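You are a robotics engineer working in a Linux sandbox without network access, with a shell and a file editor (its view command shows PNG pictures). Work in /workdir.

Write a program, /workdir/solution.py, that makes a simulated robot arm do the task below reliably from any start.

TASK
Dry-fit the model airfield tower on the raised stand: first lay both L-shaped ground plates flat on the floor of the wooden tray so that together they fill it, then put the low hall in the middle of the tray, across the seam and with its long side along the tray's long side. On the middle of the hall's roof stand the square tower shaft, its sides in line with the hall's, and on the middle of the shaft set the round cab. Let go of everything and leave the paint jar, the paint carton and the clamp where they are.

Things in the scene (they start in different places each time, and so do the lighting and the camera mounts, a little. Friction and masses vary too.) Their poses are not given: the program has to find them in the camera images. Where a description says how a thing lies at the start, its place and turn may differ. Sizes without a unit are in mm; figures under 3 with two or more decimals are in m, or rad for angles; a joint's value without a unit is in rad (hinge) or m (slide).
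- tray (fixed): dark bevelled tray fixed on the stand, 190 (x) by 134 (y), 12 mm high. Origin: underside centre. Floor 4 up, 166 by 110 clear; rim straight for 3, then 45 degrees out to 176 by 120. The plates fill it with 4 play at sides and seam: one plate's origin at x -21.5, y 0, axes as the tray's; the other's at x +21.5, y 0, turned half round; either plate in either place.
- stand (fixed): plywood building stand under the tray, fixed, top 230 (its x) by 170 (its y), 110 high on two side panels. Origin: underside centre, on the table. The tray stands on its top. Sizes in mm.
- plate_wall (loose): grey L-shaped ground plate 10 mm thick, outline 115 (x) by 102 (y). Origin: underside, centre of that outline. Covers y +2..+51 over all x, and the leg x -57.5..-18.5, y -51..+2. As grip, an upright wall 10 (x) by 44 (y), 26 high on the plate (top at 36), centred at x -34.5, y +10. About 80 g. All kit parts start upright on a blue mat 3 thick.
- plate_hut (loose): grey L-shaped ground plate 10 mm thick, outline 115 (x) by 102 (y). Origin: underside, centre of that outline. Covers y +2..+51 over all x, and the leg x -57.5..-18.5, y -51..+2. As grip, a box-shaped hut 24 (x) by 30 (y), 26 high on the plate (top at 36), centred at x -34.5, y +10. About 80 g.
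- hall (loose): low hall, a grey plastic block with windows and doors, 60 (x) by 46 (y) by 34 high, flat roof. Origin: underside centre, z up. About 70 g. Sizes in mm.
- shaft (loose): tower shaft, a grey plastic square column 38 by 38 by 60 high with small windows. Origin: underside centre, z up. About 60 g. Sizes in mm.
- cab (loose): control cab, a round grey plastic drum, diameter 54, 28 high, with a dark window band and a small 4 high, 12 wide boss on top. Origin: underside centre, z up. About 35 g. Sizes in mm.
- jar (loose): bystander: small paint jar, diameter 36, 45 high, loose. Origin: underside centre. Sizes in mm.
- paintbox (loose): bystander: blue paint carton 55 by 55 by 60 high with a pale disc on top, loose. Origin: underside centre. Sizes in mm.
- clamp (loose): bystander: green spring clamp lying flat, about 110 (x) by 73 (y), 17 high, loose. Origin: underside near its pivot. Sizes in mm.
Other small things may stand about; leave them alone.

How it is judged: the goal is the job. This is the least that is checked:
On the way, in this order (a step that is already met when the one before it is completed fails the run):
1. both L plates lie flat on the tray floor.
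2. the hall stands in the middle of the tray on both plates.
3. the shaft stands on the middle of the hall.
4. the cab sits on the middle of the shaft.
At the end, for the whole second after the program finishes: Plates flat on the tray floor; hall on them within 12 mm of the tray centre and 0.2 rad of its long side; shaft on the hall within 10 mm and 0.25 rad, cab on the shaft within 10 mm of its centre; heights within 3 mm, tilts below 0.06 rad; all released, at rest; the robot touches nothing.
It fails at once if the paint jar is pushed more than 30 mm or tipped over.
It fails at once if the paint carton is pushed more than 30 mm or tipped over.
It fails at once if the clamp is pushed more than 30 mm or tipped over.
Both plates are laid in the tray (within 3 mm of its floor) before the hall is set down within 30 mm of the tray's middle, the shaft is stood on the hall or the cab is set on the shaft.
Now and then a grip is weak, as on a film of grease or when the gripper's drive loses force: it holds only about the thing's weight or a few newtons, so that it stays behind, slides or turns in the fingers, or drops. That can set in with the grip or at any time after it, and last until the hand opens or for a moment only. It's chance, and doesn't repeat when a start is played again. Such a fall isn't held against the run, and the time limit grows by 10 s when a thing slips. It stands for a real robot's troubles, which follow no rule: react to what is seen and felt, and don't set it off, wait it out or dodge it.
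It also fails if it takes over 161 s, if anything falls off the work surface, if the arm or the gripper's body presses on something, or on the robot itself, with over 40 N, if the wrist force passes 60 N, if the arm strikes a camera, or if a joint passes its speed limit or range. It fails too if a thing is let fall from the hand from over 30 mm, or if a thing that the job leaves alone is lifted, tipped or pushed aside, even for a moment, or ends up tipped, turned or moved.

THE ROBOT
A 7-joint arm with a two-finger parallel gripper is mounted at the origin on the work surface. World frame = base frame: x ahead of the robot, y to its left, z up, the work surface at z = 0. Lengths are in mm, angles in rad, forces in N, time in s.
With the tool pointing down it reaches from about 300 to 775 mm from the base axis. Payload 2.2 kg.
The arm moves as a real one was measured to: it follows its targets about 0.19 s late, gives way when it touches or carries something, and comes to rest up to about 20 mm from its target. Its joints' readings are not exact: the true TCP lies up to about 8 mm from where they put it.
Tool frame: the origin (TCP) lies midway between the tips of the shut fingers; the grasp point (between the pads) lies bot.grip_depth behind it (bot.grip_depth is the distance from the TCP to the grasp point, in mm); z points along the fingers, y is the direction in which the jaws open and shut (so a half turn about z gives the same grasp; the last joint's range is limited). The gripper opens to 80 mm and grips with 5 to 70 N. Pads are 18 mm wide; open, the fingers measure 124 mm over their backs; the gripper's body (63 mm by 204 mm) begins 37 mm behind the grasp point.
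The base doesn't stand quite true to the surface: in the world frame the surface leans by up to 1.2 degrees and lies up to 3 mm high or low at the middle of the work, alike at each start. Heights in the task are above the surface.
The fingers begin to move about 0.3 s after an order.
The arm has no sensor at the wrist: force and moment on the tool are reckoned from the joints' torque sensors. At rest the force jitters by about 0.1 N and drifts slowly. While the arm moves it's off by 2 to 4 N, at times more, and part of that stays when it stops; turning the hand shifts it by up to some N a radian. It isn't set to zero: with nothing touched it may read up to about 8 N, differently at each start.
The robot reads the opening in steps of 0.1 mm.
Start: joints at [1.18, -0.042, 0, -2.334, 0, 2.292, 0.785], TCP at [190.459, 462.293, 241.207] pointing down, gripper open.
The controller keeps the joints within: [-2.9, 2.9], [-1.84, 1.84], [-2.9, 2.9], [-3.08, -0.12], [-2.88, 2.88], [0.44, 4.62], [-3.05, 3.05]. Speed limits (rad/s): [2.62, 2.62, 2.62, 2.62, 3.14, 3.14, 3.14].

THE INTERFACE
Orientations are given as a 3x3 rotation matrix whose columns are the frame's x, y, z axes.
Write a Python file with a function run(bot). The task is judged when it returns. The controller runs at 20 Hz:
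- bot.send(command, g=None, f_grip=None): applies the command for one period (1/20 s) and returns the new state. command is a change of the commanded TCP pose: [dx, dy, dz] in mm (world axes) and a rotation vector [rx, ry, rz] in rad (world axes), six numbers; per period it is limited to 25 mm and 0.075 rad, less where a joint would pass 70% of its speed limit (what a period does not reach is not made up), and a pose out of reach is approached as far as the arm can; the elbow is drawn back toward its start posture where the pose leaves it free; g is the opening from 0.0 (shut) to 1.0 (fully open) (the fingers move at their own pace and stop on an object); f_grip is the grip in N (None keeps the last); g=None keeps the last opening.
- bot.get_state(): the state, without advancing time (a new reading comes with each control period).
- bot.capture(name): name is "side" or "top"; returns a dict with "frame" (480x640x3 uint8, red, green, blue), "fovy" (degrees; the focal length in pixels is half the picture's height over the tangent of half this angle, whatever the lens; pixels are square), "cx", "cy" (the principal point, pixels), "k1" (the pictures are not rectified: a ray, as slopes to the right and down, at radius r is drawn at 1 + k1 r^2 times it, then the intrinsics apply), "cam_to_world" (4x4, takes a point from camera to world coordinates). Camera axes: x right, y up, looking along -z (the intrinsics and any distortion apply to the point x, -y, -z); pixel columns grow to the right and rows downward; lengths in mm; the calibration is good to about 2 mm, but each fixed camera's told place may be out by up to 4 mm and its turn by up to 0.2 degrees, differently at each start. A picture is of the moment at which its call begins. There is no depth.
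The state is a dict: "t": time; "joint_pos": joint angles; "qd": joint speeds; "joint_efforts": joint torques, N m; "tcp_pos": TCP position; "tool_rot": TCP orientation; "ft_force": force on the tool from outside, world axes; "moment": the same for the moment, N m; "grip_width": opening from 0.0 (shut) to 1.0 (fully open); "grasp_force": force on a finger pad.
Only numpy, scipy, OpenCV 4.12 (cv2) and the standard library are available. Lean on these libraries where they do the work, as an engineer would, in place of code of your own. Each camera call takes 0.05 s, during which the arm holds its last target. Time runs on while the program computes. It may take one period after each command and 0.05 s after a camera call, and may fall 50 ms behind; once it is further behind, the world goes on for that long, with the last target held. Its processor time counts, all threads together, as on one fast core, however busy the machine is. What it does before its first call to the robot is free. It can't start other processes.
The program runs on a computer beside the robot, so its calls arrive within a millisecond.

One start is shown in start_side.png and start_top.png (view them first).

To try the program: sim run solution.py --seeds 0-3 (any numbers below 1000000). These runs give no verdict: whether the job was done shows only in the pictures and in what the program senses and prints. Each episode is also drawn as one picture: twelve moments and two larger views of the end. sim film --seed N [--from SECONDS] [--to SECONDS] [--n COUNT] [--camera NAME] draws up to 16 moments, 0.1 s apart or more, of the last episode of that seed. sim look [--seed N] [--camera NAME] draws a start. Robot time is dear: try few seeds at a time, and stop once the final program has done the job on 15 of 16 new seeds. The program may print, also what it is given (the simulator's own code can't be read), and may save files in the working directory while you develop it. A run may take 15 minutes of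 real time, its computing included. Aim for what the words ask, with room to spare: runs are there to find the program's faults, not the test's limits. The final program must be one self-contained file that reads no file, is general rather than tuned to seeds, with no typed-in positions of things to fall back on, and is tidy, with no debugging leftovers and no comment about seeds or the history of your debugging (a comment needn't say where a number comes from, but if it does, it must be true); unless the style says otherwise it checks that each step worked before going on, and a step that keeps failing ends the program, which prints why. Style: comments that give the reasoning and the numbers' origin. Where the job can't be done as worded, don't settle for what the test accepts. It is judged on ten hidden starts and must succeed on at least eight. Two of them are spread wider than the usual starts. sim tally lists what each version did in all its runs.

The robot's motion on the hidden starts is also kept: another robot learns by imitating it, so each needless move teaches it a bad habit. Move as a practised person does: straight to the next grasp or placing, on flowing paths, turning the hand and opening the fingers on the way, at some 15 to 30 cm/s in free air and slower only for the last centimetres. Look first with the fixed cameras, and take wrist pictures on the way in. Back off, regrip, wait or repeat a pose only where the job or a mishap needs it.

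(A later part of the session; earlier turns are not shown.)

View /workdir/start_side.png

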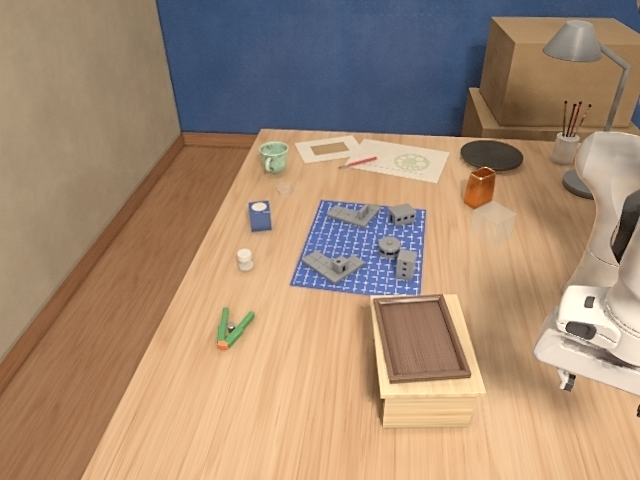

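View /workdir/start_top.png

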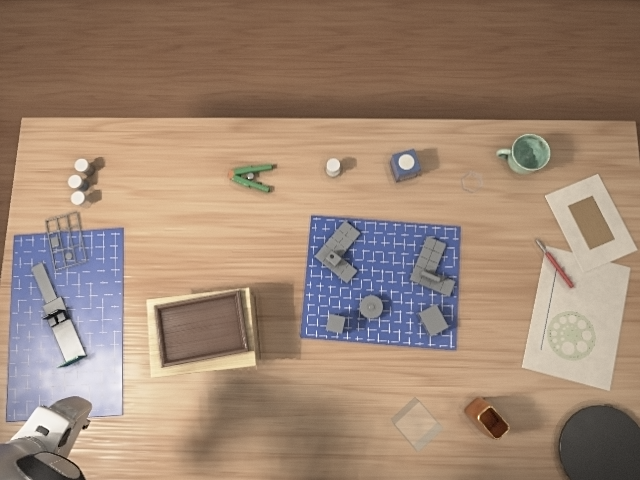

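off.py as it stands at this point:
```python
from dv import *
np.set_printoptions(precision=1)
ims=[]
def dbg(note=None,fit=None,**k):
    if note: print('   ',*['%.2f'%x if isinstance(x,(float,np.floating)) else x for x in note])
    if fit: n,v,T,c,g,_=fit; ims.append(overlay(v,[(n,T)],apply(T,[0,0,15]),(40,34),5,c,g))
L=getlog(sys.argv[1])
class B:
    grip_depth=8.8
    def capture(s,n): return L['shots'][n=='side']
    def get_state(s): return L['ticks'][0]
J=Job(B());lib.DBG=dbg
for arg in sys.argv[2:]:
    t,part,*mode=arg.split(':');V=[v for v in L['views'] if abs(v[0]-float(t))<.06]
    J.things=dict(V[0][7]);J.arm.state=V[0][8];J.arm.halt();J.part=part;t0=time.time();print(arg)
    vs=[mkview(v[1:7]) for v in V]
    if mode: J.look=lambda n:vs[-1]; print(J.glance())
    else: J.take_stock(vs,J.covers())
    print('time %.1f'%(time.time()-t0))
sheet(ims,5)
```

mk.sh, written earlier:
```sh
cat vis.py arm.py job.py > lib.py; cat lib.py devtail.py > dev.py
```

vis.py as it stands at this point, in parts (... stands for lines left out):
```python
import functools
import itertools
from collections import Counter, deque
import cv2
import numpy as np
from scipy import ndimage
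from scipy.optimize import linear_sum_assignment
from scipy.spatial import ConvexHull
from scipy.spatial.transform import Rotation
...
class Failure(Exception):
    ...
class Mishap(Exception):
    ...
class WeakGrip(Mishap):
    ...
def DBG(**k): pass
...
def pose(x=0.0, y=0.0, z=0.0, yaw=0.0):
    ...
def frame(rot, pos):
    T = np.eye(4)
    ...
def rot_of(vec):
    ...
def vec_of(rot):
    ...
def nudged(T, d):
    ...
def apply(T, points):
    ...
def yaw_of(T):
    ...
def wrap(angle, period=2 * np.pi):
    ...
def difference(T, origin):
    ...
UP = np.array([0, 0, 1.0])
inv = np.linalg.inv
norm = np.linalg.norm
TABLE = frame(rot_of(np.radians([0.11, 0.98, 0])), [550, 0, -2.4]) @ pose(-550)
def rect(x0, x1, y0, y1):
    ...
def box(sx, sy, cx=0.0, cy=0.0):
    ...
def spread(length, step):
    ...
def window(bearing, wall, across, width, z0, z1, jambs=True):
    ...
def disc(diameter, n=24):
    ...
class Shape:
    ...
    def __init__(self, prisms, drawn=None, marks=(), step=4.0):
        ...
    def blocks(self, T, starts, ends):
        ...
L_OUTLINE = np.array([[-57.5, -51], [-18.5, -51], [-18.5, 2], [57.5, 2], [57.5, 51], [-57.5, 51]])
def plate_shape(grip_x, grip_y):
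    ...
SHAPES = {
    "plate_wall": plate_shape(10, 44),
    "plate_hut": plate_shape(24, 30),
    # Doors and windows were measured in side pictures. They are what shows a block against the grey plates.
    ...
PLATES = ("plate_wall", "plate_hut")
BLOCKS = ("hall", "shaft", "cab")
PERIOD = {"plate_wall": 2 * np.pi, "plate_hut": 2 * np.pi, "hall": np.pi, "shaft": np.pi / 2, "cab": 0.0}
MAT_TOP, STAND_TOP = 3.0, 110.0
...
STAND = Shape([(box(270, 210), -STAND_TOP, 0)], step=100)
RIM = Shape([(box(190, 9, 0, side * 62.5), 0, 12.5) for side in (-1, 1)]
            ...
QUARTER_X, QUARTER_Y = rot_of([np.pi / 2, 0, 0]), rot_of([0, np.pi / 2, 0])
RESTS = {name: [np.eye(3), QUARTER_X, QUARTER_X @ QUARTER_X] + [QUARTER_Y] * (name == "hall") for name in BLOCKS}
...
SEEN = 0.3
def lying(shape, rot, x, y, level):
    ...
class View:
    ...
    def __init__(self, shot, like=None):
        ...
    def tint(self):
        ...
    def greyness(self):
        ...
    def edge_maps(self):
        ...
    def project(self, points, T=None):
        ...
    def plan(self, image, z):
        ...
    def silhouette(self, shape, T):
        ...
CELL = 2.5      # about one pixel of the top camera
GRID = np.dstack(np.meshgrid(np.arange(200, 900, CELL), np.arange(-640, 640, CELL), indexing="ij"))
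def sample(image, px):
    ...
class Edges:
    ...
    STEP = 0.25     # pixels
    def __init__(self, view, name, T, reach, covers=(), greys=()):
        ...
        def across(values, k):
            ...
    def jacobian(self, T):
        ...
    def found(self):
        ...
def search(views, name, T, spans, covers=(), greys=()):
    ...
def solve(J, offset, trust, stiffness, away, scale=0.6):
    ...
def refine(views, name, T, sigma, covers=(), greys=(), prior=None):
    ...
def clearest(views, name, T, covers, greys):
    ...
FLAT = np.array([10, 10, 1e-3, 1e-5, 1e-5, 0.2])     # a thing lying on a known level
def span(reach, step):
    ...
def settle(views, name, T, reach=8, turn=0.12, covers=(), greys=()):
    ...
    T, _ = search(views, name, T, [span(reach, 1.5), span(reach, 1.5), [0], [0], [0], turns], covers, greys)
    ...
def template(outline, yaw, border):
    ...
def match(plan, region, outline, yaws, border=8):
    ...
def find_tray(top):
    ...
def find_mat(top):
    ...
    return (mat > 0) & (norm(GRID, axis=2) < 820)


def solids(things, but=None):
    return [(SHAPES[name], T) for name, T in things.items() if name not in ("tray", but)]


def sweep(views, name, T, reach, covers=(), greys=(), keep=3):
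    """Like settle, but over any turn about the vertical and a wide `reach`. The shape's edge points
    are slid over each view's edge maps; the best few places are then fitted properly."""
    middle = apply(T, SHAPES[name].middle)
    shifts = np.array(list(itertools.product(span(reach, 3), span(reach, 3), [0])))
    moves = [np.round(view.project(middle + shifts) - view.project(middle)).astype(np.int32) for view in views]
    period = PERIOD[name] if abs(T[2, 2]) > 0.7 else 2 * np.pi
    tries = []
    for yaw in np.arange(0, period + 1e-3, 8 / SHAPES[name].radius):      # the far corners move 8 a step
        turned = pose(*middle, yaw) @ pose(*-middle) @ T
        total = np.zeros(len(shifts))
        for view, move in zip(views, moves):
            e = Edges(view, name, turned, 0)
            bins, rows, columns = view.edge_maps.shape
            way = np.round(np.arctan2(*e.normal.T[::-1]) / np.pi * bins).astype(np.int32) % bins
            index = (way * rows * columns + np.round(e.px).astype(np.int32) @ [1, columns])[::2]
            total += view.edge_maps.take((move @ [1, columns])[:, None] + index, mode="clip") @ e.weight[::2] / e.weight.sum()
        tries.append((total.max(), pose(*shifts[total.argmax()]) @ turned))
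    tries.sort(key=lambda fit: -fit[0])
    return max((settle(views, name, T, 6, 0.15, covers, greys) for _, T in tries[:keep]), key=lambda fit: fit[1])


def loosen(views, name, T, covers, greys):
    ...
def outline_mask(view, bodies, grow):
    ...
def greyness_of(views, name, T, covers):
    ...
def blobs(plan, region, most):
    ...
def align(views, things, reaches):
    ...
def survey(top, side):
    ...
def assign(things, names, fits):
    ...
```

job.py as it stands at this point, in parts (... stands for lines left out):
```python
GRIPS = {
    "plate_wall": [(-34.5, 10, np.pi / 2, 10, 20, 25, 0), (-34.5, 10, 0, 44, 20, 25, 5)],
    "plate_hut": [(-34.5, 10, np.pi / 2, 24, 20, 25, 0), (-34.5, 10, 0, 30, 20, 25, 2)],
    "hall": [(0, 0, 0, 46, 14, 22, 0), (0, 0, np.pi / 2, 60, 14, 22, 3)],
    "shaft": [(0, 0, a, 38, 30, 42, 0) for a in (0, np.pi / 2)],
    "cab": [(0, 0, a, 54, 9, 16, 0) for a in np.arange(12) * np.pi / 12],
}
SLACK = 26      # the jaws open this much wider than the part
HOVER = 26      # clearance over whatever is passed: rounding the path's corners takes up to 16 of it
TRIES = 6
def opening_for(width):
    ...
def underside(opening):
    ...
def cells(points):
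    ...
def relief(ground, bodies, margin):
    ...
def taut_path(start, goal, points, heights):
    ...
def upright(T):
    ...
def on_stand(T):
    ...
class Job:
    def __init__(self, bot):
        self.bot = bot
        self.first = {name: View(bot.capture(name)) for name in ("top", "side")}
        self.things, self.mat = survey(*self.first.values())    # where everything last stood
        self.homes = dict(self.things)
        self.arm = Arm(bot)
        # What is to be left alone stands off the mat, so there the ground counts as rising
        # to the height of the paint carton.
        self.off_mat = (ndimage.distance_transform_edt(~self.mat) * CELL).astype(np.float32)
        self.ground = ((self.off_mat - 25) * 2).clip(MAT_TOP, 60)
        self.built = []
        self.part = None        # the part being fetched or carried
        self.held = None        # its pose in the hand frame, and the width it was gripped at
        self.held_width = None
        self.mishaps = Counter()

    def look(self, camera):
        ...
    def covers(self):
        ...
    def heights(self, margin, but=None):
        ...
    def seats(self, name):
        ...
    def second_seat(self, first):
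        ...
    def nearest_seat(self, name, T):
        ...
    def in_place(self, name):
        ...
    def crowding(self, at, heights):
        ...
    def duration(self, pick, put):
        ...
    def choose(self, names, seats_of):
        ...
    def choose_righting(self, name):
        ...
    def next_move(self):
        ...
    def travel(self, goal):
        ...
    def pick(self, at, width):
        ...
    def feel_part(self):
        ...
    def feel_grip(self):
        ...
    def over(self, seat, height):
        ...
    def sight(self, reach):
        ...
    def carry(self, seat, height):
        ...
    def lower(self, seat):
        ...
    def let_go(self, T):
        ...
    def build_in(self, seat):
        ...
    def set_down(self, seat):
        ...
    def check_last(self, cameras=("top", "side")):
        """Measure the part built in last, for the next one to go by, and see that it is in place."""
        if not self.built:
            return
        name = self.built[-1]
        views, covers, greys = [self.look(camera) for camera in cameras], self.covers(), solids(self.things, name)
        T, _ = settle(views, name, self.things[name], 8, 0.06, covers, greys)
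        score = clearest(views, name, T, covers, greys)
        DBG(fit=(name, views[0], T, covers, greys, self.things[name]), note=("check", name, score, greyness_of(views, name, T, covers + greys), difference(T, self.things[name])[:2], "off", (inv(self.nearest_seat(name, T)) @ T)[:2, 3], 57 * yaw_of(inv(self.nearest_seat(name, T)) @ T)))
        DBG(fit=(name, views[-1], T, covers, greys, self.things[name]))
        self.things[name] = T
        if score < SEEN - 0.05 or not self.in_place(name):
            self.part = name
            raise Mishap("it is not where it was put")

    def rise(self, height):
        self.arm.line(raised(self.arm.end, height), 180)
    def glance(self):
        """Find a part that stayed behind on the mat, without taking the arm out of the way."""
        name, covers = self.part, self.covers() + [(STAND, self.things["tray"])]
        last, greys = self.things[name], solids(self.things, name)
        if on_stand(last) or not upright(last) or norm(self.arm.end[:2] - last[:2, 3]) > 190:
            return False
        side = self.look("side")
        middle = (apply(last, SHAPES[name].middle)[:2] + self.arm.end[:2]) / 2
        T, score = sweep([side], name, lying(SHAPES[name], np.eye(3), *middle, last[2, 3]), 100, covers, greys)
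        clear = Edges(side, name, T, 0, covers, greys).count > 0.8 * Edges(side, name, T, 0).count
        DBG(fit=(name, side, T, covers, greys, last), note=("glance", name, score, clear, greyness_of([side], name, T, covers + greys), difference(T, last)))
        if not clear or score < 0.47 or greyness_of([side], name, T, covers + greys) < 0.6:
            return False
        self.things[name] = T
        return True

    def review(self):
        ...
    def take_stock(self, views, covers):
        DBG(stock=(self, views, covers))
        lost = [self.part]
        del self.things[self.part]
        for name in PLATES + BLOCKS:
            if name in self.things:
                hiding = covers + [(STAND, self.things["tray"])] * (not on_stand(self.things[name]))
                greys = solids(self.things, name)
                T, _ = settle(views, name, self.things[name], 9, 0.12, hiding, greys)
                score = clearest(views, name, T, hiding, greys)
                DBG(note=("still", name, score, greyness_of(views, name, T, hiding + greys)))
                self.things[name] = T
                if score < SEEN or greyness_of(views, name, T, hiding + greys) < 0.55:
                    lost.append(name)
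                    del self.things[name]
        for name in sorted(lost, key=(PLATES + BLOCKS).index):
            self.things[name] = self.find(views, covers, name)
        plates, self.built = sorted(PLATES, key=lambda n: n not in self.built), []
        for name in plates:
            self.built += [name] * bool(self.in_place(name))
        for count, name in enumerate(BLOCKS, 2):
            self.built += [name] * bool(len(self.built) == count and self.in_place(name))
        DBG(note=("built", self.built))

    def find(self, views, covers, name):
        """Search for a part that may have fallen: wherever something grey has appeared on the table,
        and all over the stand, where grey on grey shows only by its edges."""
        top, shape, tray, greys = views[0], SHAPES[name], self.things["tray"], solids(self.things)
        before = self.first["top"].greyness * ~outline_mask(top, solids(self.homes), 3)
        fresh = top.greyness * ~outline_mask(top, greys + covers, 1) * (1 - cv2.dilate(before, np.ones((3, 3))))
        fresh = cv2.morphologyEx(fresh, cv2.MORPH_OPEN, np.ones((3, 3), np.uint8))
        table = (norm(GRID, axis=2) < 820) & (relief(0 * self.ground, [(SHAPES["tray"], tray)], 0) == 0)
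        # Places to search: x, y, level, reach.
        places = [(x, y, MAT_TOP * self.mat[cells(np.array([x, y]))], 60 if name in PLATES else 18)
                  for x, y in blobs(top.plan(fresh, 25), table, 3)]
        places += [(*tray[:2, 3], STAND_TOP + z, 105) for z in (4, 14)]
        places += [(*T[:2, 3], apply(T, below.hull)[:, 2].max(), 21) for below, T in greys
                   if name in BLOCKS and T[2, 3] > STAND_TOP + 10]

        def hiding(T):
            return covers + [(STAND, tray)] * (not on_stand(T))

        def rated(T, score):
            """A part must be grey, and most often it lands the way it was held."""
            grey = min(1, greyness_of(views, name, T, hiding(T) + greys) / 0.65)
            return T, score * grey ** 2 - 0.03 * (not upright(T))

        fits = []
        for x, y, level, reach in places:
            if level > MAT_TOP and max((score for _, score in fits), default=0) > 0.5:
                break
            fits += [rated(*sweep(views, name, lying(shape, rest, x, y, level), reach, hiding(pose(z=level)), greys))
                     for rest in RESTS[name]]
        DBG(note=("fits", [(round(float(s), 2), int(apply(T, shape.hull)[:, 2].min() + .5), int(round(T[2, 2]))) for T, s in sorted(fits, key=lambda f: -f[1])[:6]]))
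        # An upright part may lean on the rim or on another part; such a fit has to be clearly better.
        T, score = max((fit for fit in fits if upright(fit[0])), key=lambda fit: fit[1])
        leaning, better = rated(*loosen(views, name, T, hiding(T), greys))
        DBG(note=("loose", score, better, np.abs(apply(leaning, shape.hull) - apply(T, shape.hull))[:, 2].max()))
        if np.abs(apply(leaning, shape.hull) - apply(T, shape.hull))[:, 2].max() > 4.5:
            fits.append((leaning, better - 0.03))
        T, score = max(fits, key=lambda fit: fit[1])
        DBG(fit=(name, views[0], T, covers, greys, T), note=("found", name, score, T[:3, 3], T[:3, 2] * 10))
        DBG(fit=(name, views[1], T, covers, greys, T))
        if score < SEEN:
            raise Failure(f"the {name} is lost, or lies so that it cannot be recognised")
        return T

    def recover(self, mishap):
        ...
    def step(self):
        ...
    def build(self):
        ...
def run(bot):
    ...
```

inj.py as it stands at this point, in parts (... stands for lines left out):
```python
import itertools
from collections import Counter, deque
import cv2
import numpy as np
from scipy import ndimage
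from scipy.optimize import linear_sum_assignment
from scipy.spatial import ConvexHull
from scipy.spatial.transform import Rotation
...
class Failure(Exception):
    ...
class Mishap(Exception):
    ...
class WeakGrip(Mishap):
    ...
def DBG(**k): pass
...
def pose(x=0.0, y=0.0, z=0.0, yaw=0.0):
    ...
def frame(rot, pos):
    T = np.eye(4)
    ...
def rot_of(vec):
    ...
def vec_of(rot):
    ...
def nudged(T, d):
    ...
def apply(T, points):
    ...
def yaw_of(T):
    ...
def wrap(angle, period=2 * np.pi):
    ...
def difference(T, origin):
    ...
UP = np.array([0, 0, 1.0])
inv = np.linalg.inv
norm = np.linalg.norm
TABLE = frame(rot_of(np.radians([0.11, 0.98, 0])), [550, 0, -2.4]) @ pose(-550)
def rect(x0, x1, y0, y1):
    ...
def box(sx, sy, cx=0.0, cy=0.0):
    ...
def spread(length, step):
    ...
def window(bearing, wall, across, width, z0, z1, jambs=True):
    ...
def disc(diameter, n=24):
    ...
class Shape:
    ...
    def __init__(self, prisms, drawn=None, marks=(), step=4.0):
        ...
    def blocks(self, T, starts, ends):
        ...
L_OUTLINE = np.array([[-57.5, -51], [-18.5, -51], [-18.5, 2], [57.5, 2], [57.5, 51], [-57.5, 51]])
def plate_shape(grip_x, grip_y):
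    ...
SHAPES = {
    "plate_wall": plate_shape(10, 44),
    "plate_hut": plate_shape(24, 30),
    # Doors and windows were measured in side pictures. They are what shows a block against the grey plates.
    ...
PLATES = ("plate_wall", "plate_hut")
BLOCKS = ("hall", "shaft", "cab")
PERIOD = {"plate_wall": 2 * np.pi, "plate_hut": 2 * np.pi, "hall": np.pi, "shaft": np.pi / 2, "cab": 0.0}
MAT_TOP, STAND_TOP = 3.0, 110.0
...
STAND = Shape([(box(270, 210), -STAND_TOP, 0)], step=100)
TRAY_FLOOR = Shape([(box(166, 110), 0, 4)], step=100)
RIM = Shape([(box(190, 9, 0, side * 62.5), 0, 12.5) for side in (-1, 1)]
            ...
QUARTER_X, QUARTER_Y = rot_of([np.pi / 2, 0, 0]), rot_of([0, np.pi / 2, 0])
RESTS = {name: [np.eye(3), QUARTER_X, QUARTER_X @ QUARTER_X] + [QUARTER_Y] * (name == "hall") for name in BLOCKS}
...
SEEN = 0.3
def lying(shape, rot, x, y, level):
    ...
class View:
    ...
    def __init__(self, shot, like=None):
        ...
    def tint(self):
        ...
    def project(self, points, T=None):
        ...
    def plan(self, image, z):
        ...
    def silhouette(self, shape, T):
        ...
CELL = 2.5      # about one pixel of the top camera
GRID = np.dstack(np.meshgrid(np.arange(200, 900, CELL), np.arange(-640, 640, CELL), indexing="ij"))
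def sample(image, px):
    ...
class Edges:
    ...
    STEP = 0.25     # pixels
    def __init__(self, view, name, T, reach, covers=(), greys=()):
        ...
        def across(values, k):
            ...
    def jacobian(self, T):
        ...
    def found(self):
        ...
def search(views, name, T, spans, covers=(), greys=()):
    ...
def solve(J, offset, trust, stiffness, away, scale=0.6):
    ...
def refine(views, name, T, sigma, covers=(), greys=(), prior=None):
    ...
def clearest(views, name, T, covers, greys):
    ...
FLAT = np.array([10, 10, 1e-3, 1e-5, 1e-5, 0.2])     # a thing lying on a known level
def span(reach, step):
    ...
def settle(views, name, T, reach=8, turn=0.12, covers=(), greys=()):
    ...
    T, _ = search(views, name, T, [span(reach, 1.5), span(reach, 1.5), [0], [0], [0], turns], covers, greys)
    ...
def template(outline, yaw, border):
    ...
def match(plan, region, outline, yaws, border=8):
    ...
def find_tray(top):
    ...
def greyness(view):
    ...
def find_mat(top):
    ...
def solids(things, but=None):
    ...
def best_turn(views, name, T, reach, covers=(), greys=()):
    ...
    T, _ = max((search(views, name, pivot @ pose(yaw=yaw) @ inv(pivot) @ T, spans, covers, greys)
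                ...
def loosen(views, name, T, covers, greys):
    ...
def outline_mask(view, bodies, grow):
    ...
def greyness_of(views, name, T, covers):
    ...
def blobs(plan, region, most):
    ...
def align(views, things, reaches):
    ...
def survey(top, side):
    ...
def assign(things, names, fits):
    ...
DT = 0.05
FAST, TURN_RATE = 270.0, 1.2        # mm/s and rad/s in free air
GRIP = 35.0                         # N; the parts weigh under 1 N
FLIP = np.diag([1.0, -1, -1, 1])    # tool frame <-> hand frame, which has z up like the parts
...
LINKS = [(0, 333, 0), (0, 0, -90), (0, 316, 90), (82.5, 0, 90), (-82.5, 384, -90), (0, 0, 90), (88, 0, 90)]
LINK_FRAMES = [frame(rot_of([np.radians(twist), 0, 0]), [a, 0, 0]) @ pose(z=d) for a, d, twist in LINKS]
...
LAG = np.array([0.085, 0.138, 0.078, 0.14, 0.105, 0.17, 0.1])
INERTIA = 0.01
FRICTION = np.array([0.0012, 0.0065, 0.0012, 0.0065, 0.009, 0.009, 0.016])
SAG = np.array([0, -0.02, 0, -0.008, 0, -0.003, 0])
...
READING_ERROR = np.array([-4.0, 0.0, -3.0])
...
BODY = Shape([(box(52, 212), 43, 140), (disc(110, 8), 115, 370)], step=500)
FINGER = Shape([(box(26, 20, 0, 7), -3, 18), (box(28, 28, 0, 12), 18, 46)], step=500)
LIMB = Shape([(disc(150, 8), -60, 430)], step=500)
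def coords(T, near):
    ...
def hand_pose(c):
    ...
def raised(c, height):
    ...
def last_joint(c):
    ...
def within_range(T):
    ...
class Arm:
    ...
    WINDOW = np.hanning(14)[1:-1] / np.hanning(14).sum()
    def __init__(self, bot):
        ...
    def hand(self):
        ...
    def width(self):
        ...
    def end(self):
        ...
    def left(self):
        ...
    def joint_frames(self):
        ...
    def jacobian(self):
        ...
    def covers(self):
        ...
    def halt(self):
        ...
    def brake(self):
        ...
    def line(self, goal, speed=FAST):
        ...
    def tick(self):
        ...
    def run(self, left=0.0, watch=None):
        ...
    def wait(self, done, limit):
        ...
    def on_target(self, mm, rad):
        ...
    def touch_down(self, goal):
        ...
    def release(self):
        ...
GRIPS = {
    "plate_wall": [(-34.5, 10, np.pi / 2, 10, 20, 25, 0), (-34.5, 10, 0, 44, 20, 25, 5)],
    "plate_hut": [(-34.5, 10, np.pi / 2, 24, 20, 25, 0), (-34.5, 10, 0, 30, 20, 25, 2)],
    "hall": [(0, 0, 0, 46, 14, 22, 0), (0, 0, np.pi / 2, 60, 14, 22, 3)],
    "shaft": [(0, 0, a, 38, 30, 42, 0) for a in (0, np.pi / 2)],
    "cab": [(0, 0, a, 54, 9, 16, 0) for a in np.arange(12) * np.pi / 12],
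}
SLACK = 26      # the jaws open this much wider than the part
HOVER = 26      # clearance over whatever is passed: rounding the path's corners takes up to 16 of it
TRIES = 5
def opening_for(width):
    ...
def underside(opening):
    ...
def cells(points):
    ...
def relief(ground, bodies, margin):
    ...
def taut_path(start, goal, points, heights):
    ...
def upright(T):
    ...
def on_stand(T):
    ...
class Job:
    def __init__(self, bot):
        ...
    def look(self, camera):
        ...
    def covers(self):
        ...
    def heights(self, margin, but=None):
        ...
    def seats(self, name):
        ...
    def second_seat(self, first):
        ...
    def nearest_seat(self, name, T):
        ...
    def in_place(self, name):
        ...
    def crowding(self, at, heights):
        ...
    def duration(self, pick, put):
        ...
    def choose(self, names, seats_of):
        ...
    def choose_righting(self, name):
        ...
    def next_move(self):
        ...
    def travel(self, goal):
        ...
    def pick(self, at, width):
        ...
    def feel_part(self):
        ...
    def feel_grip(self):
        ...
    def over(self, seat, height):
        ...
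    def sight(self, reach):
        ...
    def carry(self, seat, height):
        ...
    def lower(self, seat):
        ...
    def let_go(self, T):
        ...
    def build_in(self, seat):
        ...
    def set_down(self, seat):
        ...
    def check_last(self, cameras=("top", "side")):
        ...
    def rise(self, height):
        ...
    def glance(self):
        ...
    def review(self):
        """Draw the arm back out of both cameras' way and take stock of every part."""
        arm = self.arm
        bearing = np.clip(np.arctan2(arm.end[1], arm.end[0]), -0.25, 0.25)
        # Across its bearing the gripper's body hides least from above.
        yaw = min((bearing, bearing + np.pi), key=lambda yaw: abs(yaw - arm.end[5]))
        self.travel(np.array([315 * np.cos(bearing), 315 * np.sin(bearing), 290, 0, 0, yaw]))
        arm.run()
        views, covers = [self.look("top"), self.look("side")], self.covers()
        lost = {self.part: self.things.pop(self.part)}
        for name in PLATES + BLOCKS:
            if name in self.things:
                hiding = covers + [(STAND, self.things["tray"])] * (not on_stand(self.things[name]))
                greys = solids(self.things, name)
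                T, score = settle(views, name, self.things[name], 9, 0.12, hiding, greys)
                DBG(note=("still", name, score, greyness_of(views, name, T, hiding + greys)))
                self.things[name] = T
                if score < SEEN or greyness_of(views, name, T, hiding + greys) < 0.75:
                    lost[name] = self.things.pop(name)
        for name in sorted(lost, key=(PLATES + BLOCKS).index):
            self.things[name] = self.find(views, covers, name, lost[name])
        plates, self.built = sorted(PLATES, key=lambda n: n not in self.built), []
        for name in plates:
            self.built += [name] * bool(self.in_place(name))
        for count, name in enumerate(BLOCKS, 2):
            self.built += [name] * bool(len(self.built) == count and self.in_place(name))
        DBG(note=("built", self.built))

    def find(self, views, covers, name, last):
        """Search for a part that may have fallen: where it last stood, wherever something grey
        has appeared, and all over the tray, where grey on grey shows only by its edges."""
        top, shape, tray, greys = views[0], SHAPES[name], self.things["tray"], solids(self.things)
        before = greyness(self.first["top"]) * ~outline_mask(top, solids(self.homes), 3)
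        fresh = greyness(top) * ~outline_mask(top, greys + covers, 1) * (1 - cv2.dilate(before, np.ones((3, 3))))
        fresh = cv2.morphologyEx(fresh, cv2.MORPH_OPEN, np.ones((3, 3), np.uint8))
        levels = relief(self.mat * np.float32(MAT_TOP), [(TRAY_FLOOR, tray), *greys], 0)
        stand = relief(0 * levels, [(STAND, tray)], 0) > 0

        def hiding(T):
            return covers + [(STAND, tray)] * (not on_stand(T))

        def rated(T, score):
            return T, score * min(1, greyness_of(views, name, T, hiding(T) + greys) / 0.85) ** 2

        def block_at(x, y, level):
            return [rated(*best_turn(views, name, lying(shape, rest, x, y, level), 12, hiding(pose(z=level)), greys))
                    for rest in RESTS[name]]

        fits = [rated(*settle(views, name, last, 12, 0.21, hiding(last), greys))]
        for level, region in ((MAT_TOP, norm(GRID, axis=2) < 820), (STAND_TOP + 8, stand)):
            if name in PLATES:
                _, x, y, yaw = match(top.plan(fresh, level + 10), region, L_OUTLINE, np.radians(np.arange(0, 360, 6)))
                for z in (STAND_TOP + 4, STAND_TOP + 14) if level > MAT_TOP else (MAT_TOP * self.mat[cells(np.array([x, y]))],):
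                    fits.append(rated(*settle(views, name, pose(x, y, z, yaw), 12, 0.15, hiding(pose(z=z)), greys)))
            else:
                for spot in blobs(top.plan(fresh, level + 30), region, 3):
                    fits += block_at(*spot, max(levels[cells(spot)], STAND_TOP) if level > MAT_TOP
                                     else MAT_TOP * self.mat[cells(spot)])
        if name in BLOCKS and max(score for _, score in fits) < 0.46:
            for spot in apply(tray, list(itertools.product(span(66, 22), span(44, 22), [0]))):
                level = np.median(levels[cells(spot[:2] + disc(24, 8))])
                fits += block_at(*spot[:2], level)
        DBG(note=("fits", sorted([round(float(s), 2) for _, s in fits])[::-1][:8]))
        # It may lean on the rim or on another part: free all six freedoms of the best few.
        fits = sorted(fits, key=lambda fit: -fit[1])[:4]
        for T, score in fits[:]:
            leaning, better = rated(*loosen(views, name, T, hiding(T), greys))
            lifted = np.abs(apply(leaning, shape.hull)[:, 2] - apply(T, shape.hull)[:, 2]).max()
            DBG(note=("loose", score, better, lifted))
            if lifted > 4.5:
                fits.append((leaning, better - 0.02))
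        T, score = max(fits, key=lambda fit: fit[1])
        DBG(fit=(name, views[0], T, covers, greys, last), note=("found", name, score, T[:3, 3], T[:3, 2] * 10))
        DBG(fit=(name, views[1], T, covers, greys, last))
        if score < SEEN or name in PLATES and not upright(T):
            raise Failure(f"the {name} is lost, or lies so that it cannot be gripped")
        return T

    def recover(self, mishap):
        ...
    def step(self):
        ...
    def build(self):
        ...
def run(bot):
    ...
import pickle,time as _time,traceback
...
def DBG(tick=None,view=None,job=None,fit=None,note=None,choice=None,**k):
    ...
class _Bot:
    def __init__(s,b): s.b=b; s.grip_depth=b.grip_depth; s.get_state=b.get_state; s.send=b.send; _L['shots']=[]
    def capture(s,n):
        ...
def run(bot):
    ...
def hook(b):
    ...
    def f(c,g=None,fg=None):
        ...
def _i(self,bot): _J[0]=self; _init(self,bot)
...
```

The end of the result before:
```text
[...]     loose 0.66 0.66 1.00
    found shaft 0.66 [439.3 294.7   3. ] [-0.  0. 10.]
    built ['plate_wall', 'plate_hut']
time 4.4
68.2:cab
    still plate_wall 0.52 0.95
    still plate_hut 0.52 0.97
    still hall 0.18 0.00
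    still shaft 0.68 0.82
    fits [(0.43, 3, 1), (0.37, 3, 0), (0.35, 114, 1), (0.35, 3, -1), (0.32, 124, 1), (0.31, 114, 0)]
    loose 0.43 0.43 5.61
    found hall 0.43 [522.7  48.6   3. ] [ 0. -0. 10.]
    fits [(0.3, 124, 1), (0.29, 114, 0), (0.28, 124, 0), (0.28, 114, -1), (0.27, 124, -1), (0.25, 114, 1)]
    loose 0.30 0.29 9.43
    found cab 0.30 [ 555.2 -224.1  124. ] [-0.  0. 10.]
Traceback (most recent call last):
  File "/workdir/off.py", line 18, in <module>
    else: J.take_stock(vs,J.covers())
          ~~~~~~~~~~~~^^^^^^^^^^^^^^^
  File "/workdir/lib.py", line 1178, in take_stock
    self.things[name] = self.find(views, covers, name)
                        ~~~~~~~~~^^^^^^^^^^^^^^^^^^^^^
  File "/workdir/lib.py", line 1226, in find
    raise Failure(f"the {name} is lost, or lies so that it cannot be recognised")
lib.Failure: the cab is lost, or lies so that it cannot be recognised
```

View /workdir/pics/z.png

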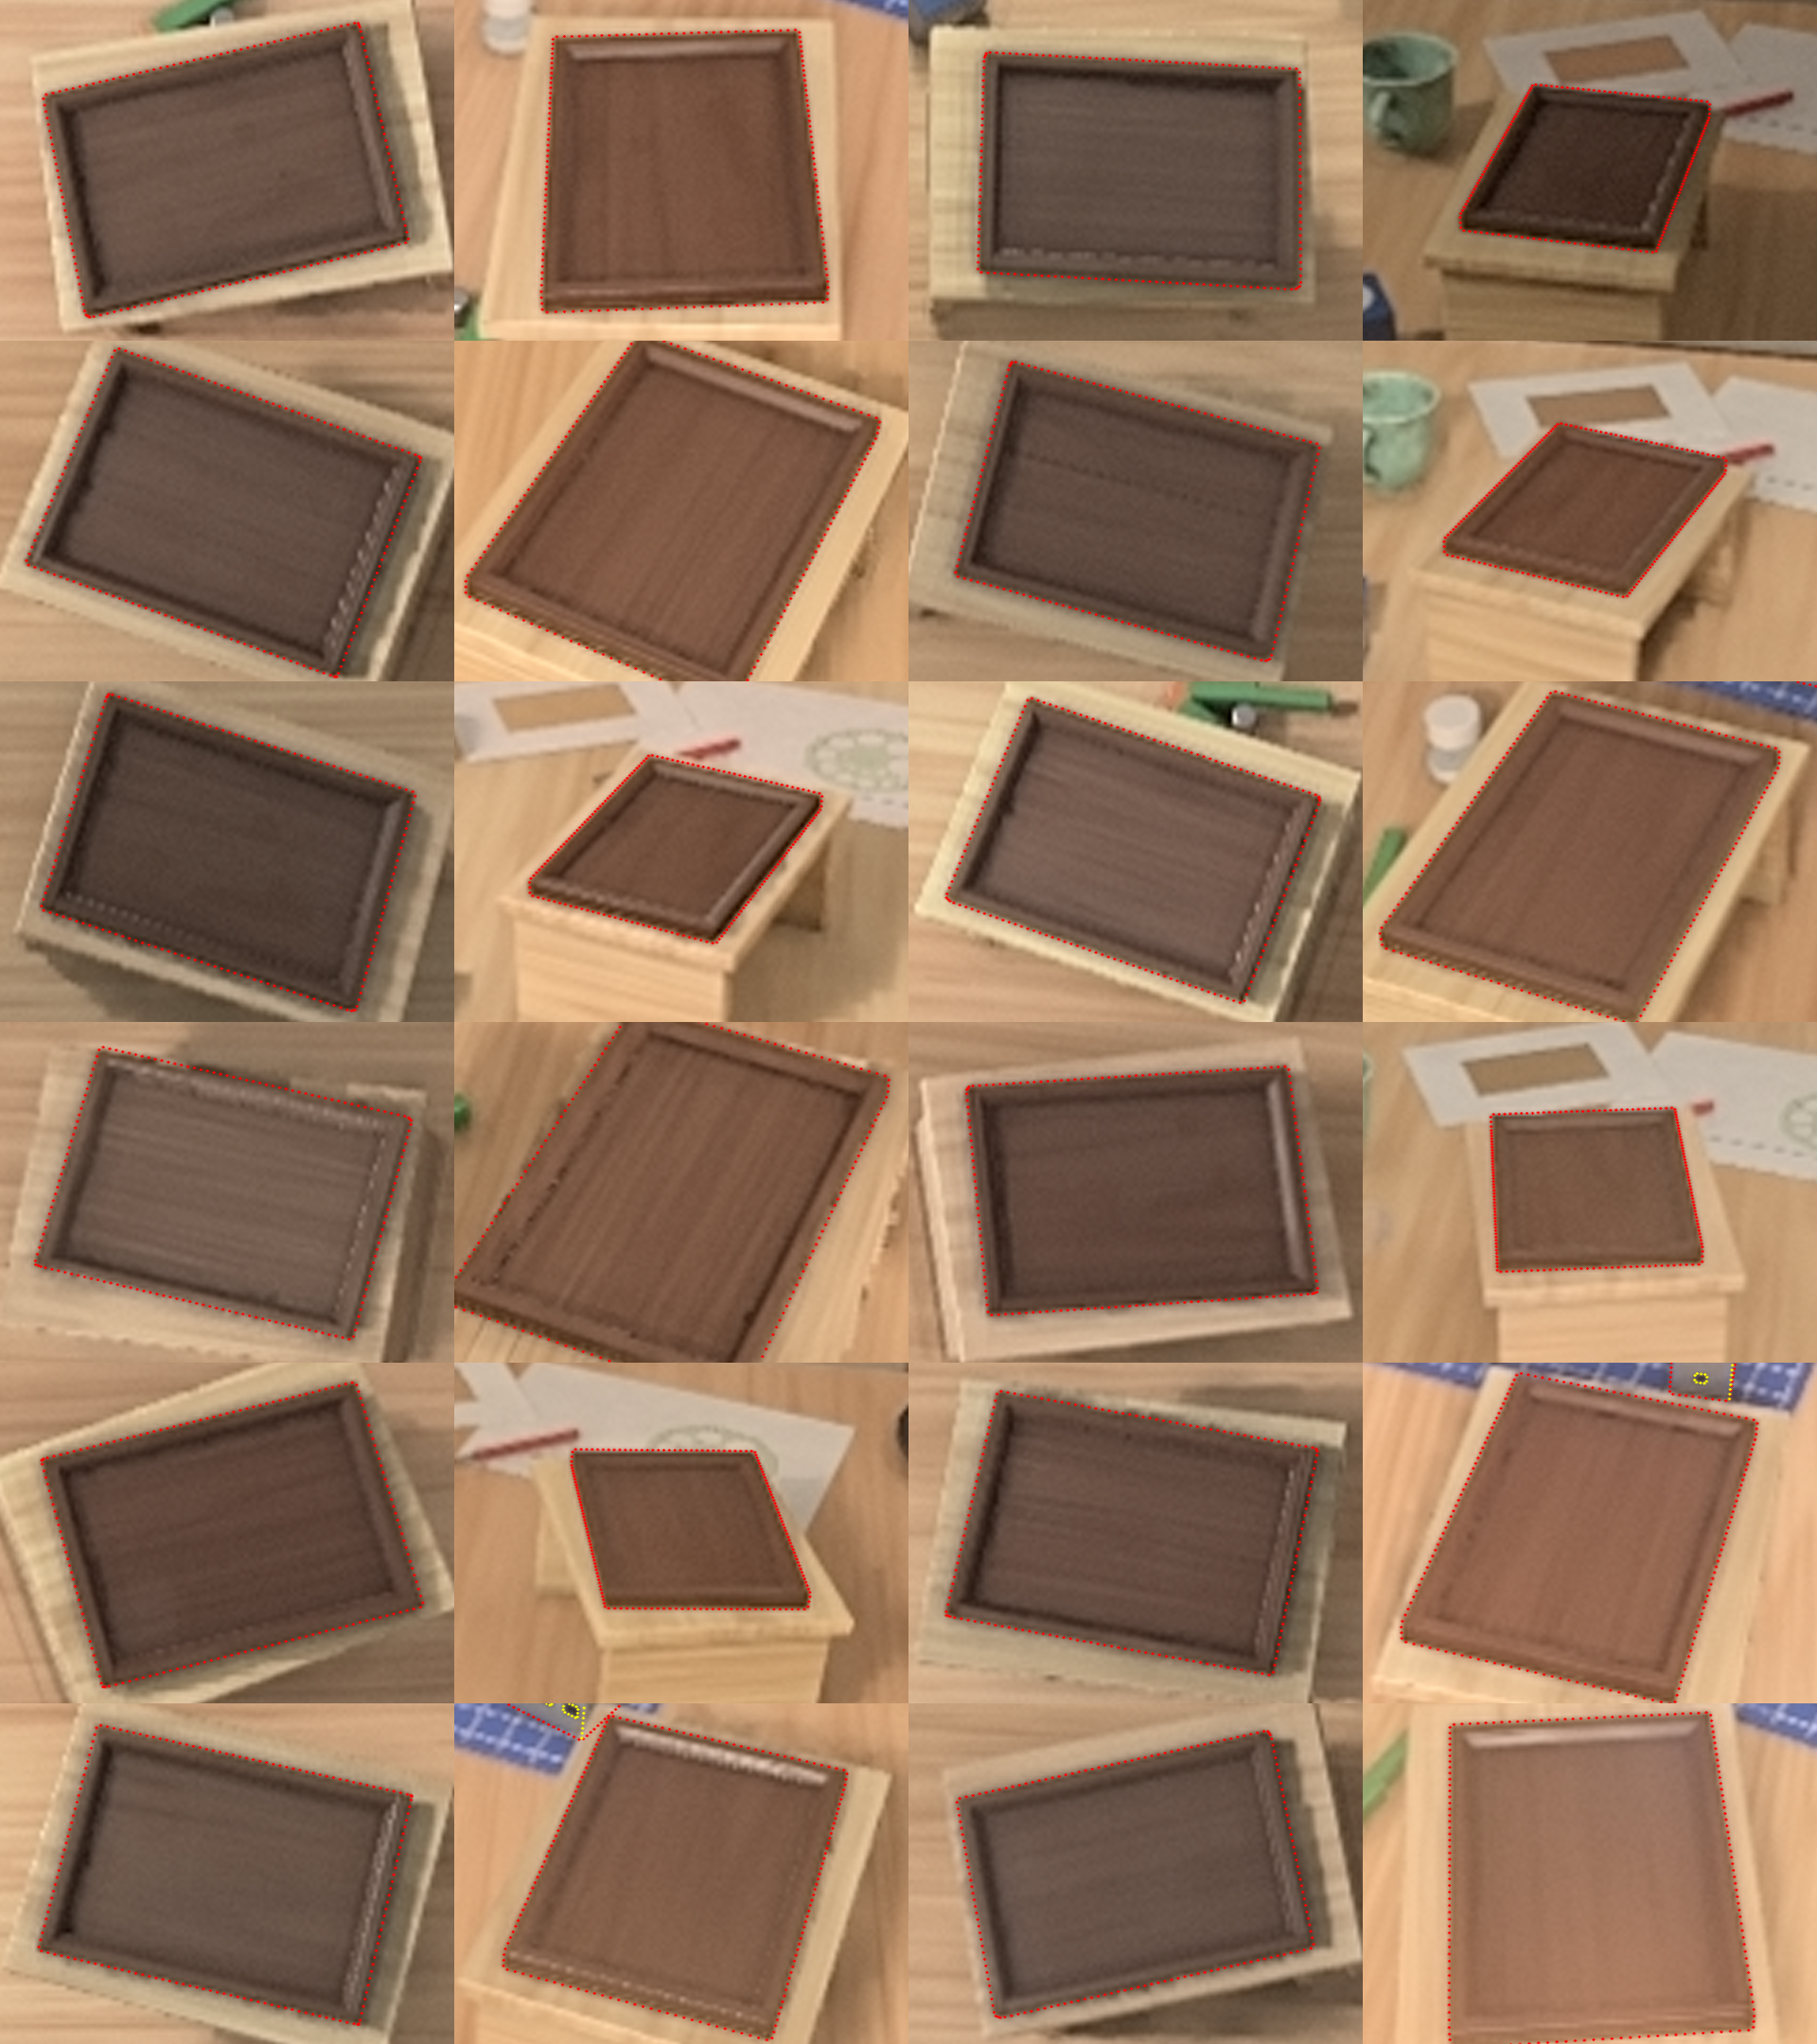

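```bash
cd /workdir; python3 - <<'E'
s=open('vis.py').read()
s=s.replace("covers=(), greys=(), keep=3):","covers=(), greys=(), maps=None):").replace("tries[:keep]","tries[:4]")
s=s.replace("are slid over each view's edge maps; the best few places are then fitted properly.","are slid over each view's edge maps (or `maps`); the best few places are then fitted properly.")
s=s.replace("""        for view, move in zip(views, moves):
""","""        for view, move, edge_maps in zip(views, moves, maps or [view.edge_maps for view in views]):
""").replace("= view.edge_maps.shape","= edge_maps.shape").replace("total += view.edge_maps.take","total += edge_maps.take")
open('vis.py','w').write(s)
s=open('job.py').read()
s=s.replace("        self.homes = dict(self.things)\n","        self.homes = dict(self.things)\n        self.earlier = list(self.first.values())                # the last pictures with all in order\n")
s=s.replace("""            raise Mishap("it is not where it was put")
""","""            raise Mishap("it is not where it was put")
        if len(views) == 2 and not on_stand(self.things[self.part]):
            self.earlier = views
""")
s=s.replace("""        lost = [self.part]
        del self.things[self.part]""","        lost = {self.part: self.things.pop(self.part)}").replace("""lost.append(name)
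                    del self.things[name]""","lost[name] = self.things.pop(name)")
s=s.replace("""        for name in sorted(lost, key=(PLATES + BLOCKS).index):
            self.things[name] = self.find(views, covers, name)
""","""        while lost:             # the surest first, so that one part is not taken for another
            (T, score), name = max(((self.find(views, covers, n, T), n) for n, T in lost.items()), key=lambda f: f[0][1])
            if score < SEEN:
                raise Failure(f"the {name} is lost, or lies so that it cannot be recognised")
            self.things[name] = T
            del lost[name]
""")
s=s.replace("""        if score < SEEN:
            raise Failure(f"the {name} is lost, or lies so that it cannot be recognised")
        return T

    def recover""","""        return T, score

    def recover""")
s=s.replace("def find(self, views, covers, name):","def find(self, views, covers, name, last):")
s=s.replace("""        fits = []
        for x, y, level, reach in places:
            if level > MAT_TOP and max((score for _, score in fits), default=0) > 0.5:
                break
            fits += [rated(*sweep(views, name, lying(shape, rest, x, y, level), reach, hiding(pose(z=level)), greys))
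                     for rest in RESTS[name]]
""","""        # On the stand only edges that are new count, or the tray's and plates' would win.
        new = [(now.edge_maps - then.edge_maps).clip(0) for now, then in zip(views, self.earlier)]
        fits = [rated(*settle(views, name, last, 9, 0.12, hiding(last), greys))]
        for x, y, level, reach in places:
            if max(score for _, score in fits) > 0.52:      # beyond what wrong fits reach
                break
            fits += [rated(*sweep(views, name, lying(shape, rest, x, y, level), reach, hiding(pose(z=level)), greys,
                                  new if level > MAT_TOP else None)) for rest in RESTS[name]]
""").replace("T, score = max((fit for fit in fits if upright(fit[0])), key=lambda fit: fit[1])","T, score = max(fits, key=lambda fit: (upright(fit[0]), fit[1]))")
s=s.replace("count > 0.8 * Edges(side, name, T, 0).count","count > 0.6 * Edges(side, name, T, 0).count\n        clear &= all(norm(T[:3, 3] - other[:3, 3]) > 30 for _, other in greys)").replace("score < 0.47 or","score < 0.46 or")
open('job.py','w').write(s)
s=open('off.py').read()
s=s.replace("    vs=[mk","    ck=[n[0] for n in L['notes'] if n[1][0]=='check' and n[0]<float(t)]; J.earlier=[mkview(v[1:7]) for v in L['views'] if ck and abs(v[0]-ck[-1])<.01] or list(J.first.values())\n    vs=[mk")
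open('off.py','w').write(s)
E
sh mk.sh; python3 off.py 17284 7.2:plate_wall:g 38.0:plate_hut 68.2:hall  68.2:cab 68.2:plate_hut 38.0:plate_wall
```

View /workdir/pics/z.png

```text
7.2:plate_wall:g
    glance plate_wall 0.50 True 0.98 [  5.8 -42.   -0.    0.    0.    0. ]
True
time 0.5
38.0:plate_hut
    still plate_wall 0.68 0.97
    still hall 0.82 0.84
    still shaft 0.68 0.82
    still cab 0.86 0.85
    fits [(0.68, 3, 1), (0.0, 3, 1)]
    loose 0.68 0.68 1.28
    found plate_hut 0.68 [604.2 218.5   3. ] [-0.  0. 10.]
    built ['plate_wall']
time 1.3
68.2:hall
    still plate_wall 0.52 0.95
    still plate_hut 0.52 0.97
    still shaft 0.68 0.82
    still cab 0.85 0.81
    fits [(0.46, 114, 1), (0.44, 124, 1), (0.44, 114, -1), (0.38, 124, -1), (0.32, 114, 0), (0.27, 124, 0)]
    loose 0.46 0.48 25.65
    found hall 0.46 [ 621.4 -289.4  114. ] [-0.  0. 10.]
    built ['plate_wall', 'plate_hut']
time 3.5
68.2:cab
    still plate_wall 0.52 0.95
    still plate_hut 0.52 0.97
    still hall 0.18 0.00
    still shaft 0.68 0.82
    fits [(0.7, 1, -1)]
    loose 0.70 0.70 0.11
    found cab 0.70 [522.3  62.2  32.8] [ 0.9  1.  -9.9]
    fits [(0.46, 114, 1), (0.44, 124, 1), (0.44, 114, -1), (0.43, 3, 1), (0.38, 124, -1), (0.37, 3, 0)]
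    loose 0.46 0.48 25.65
    found hall 0.46 [ 621.4 -289.4  114. ] [-0.  0. 10.]
    fits [(0.46, 114, 1), (0.44, 124, 1), (0.44, 114, -1), (0.38, 124, -1), (0.32, 114, 0), (0.27, 124, 0)]
    loose 0.46 0.48 25.65
    found hall 0.46 [ 621.4 -289.4  114. ] [-0.  0. 10.]
    built ['plate_wall', 'plate_hut']
time 7.7
68.2:plate_hut
    still plate_wall 0.52 0.95
    still hall 0.18 0.00
    still shaft 0.68 0.82
    still cab 0.85 0.81
    fits [(0.44, 114, 1), (0.37, 114, 1), (0.32, 124, 1), (0.0, 0, 1), (0.0, 0, 1), (0.0, 0, 1)]
    loose 0.44 0.44 6.35
    found plate_hut 0.44 [ 594.6 -300.4  114. ] [-0. -0. 10.]
    fits [(0.44, 124, 1), (0.44, 114, 1), (0.44, 114, -1), (0.38, 124, -1), (0.32, 114, 0), (0.27, 124, 0)]
    loose 0.44 0.47 19.14
    found hall 0.44 [ 619.4 -287.4  124. ] [-0.  0. 10.]
    fits [(0.46, 114, 1), (0.44, 124, 1), (0.44, 114, -1), (0.38, 124, -1), (0.32, 114, 0), (0.27, 124, 0)]
    loose 0.46 0.48 25.46
    found hall 0.46 [ 621.4 -289.4  114. ] [-0.  0. 10.]
    built ['plate_wall', 'plate_hut']
time 10.4
38.0:plate_wall
    still plate_hut 0.17 0.00
    still hall 0.82 0.84
    still shaft 0.68 0.82
    still cab 0.86 0.85
    fits [(0.59, 114, 1)]
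    loose 0.59 0.60 1.56
    found plate_wall 0.59 [ 587.7 -256.1  114. ] [-0.  0. 10.]
    fits [(0.68, 3, 1), (0.0, 3, 1)]
    loose 0.68 0.68 1.28
    found plate_hut 0.68 [604.2 218.5   3. ] [-0.  0. 10.]
    fits [(0.59, 114, 1)]
    loose 0.59 0.60 1.56
    found plate_wall 0.59 [ 587.7 -256.1  114. ] [-0.  0. 10.]
    built ['plate_wall']
time 1.8
```

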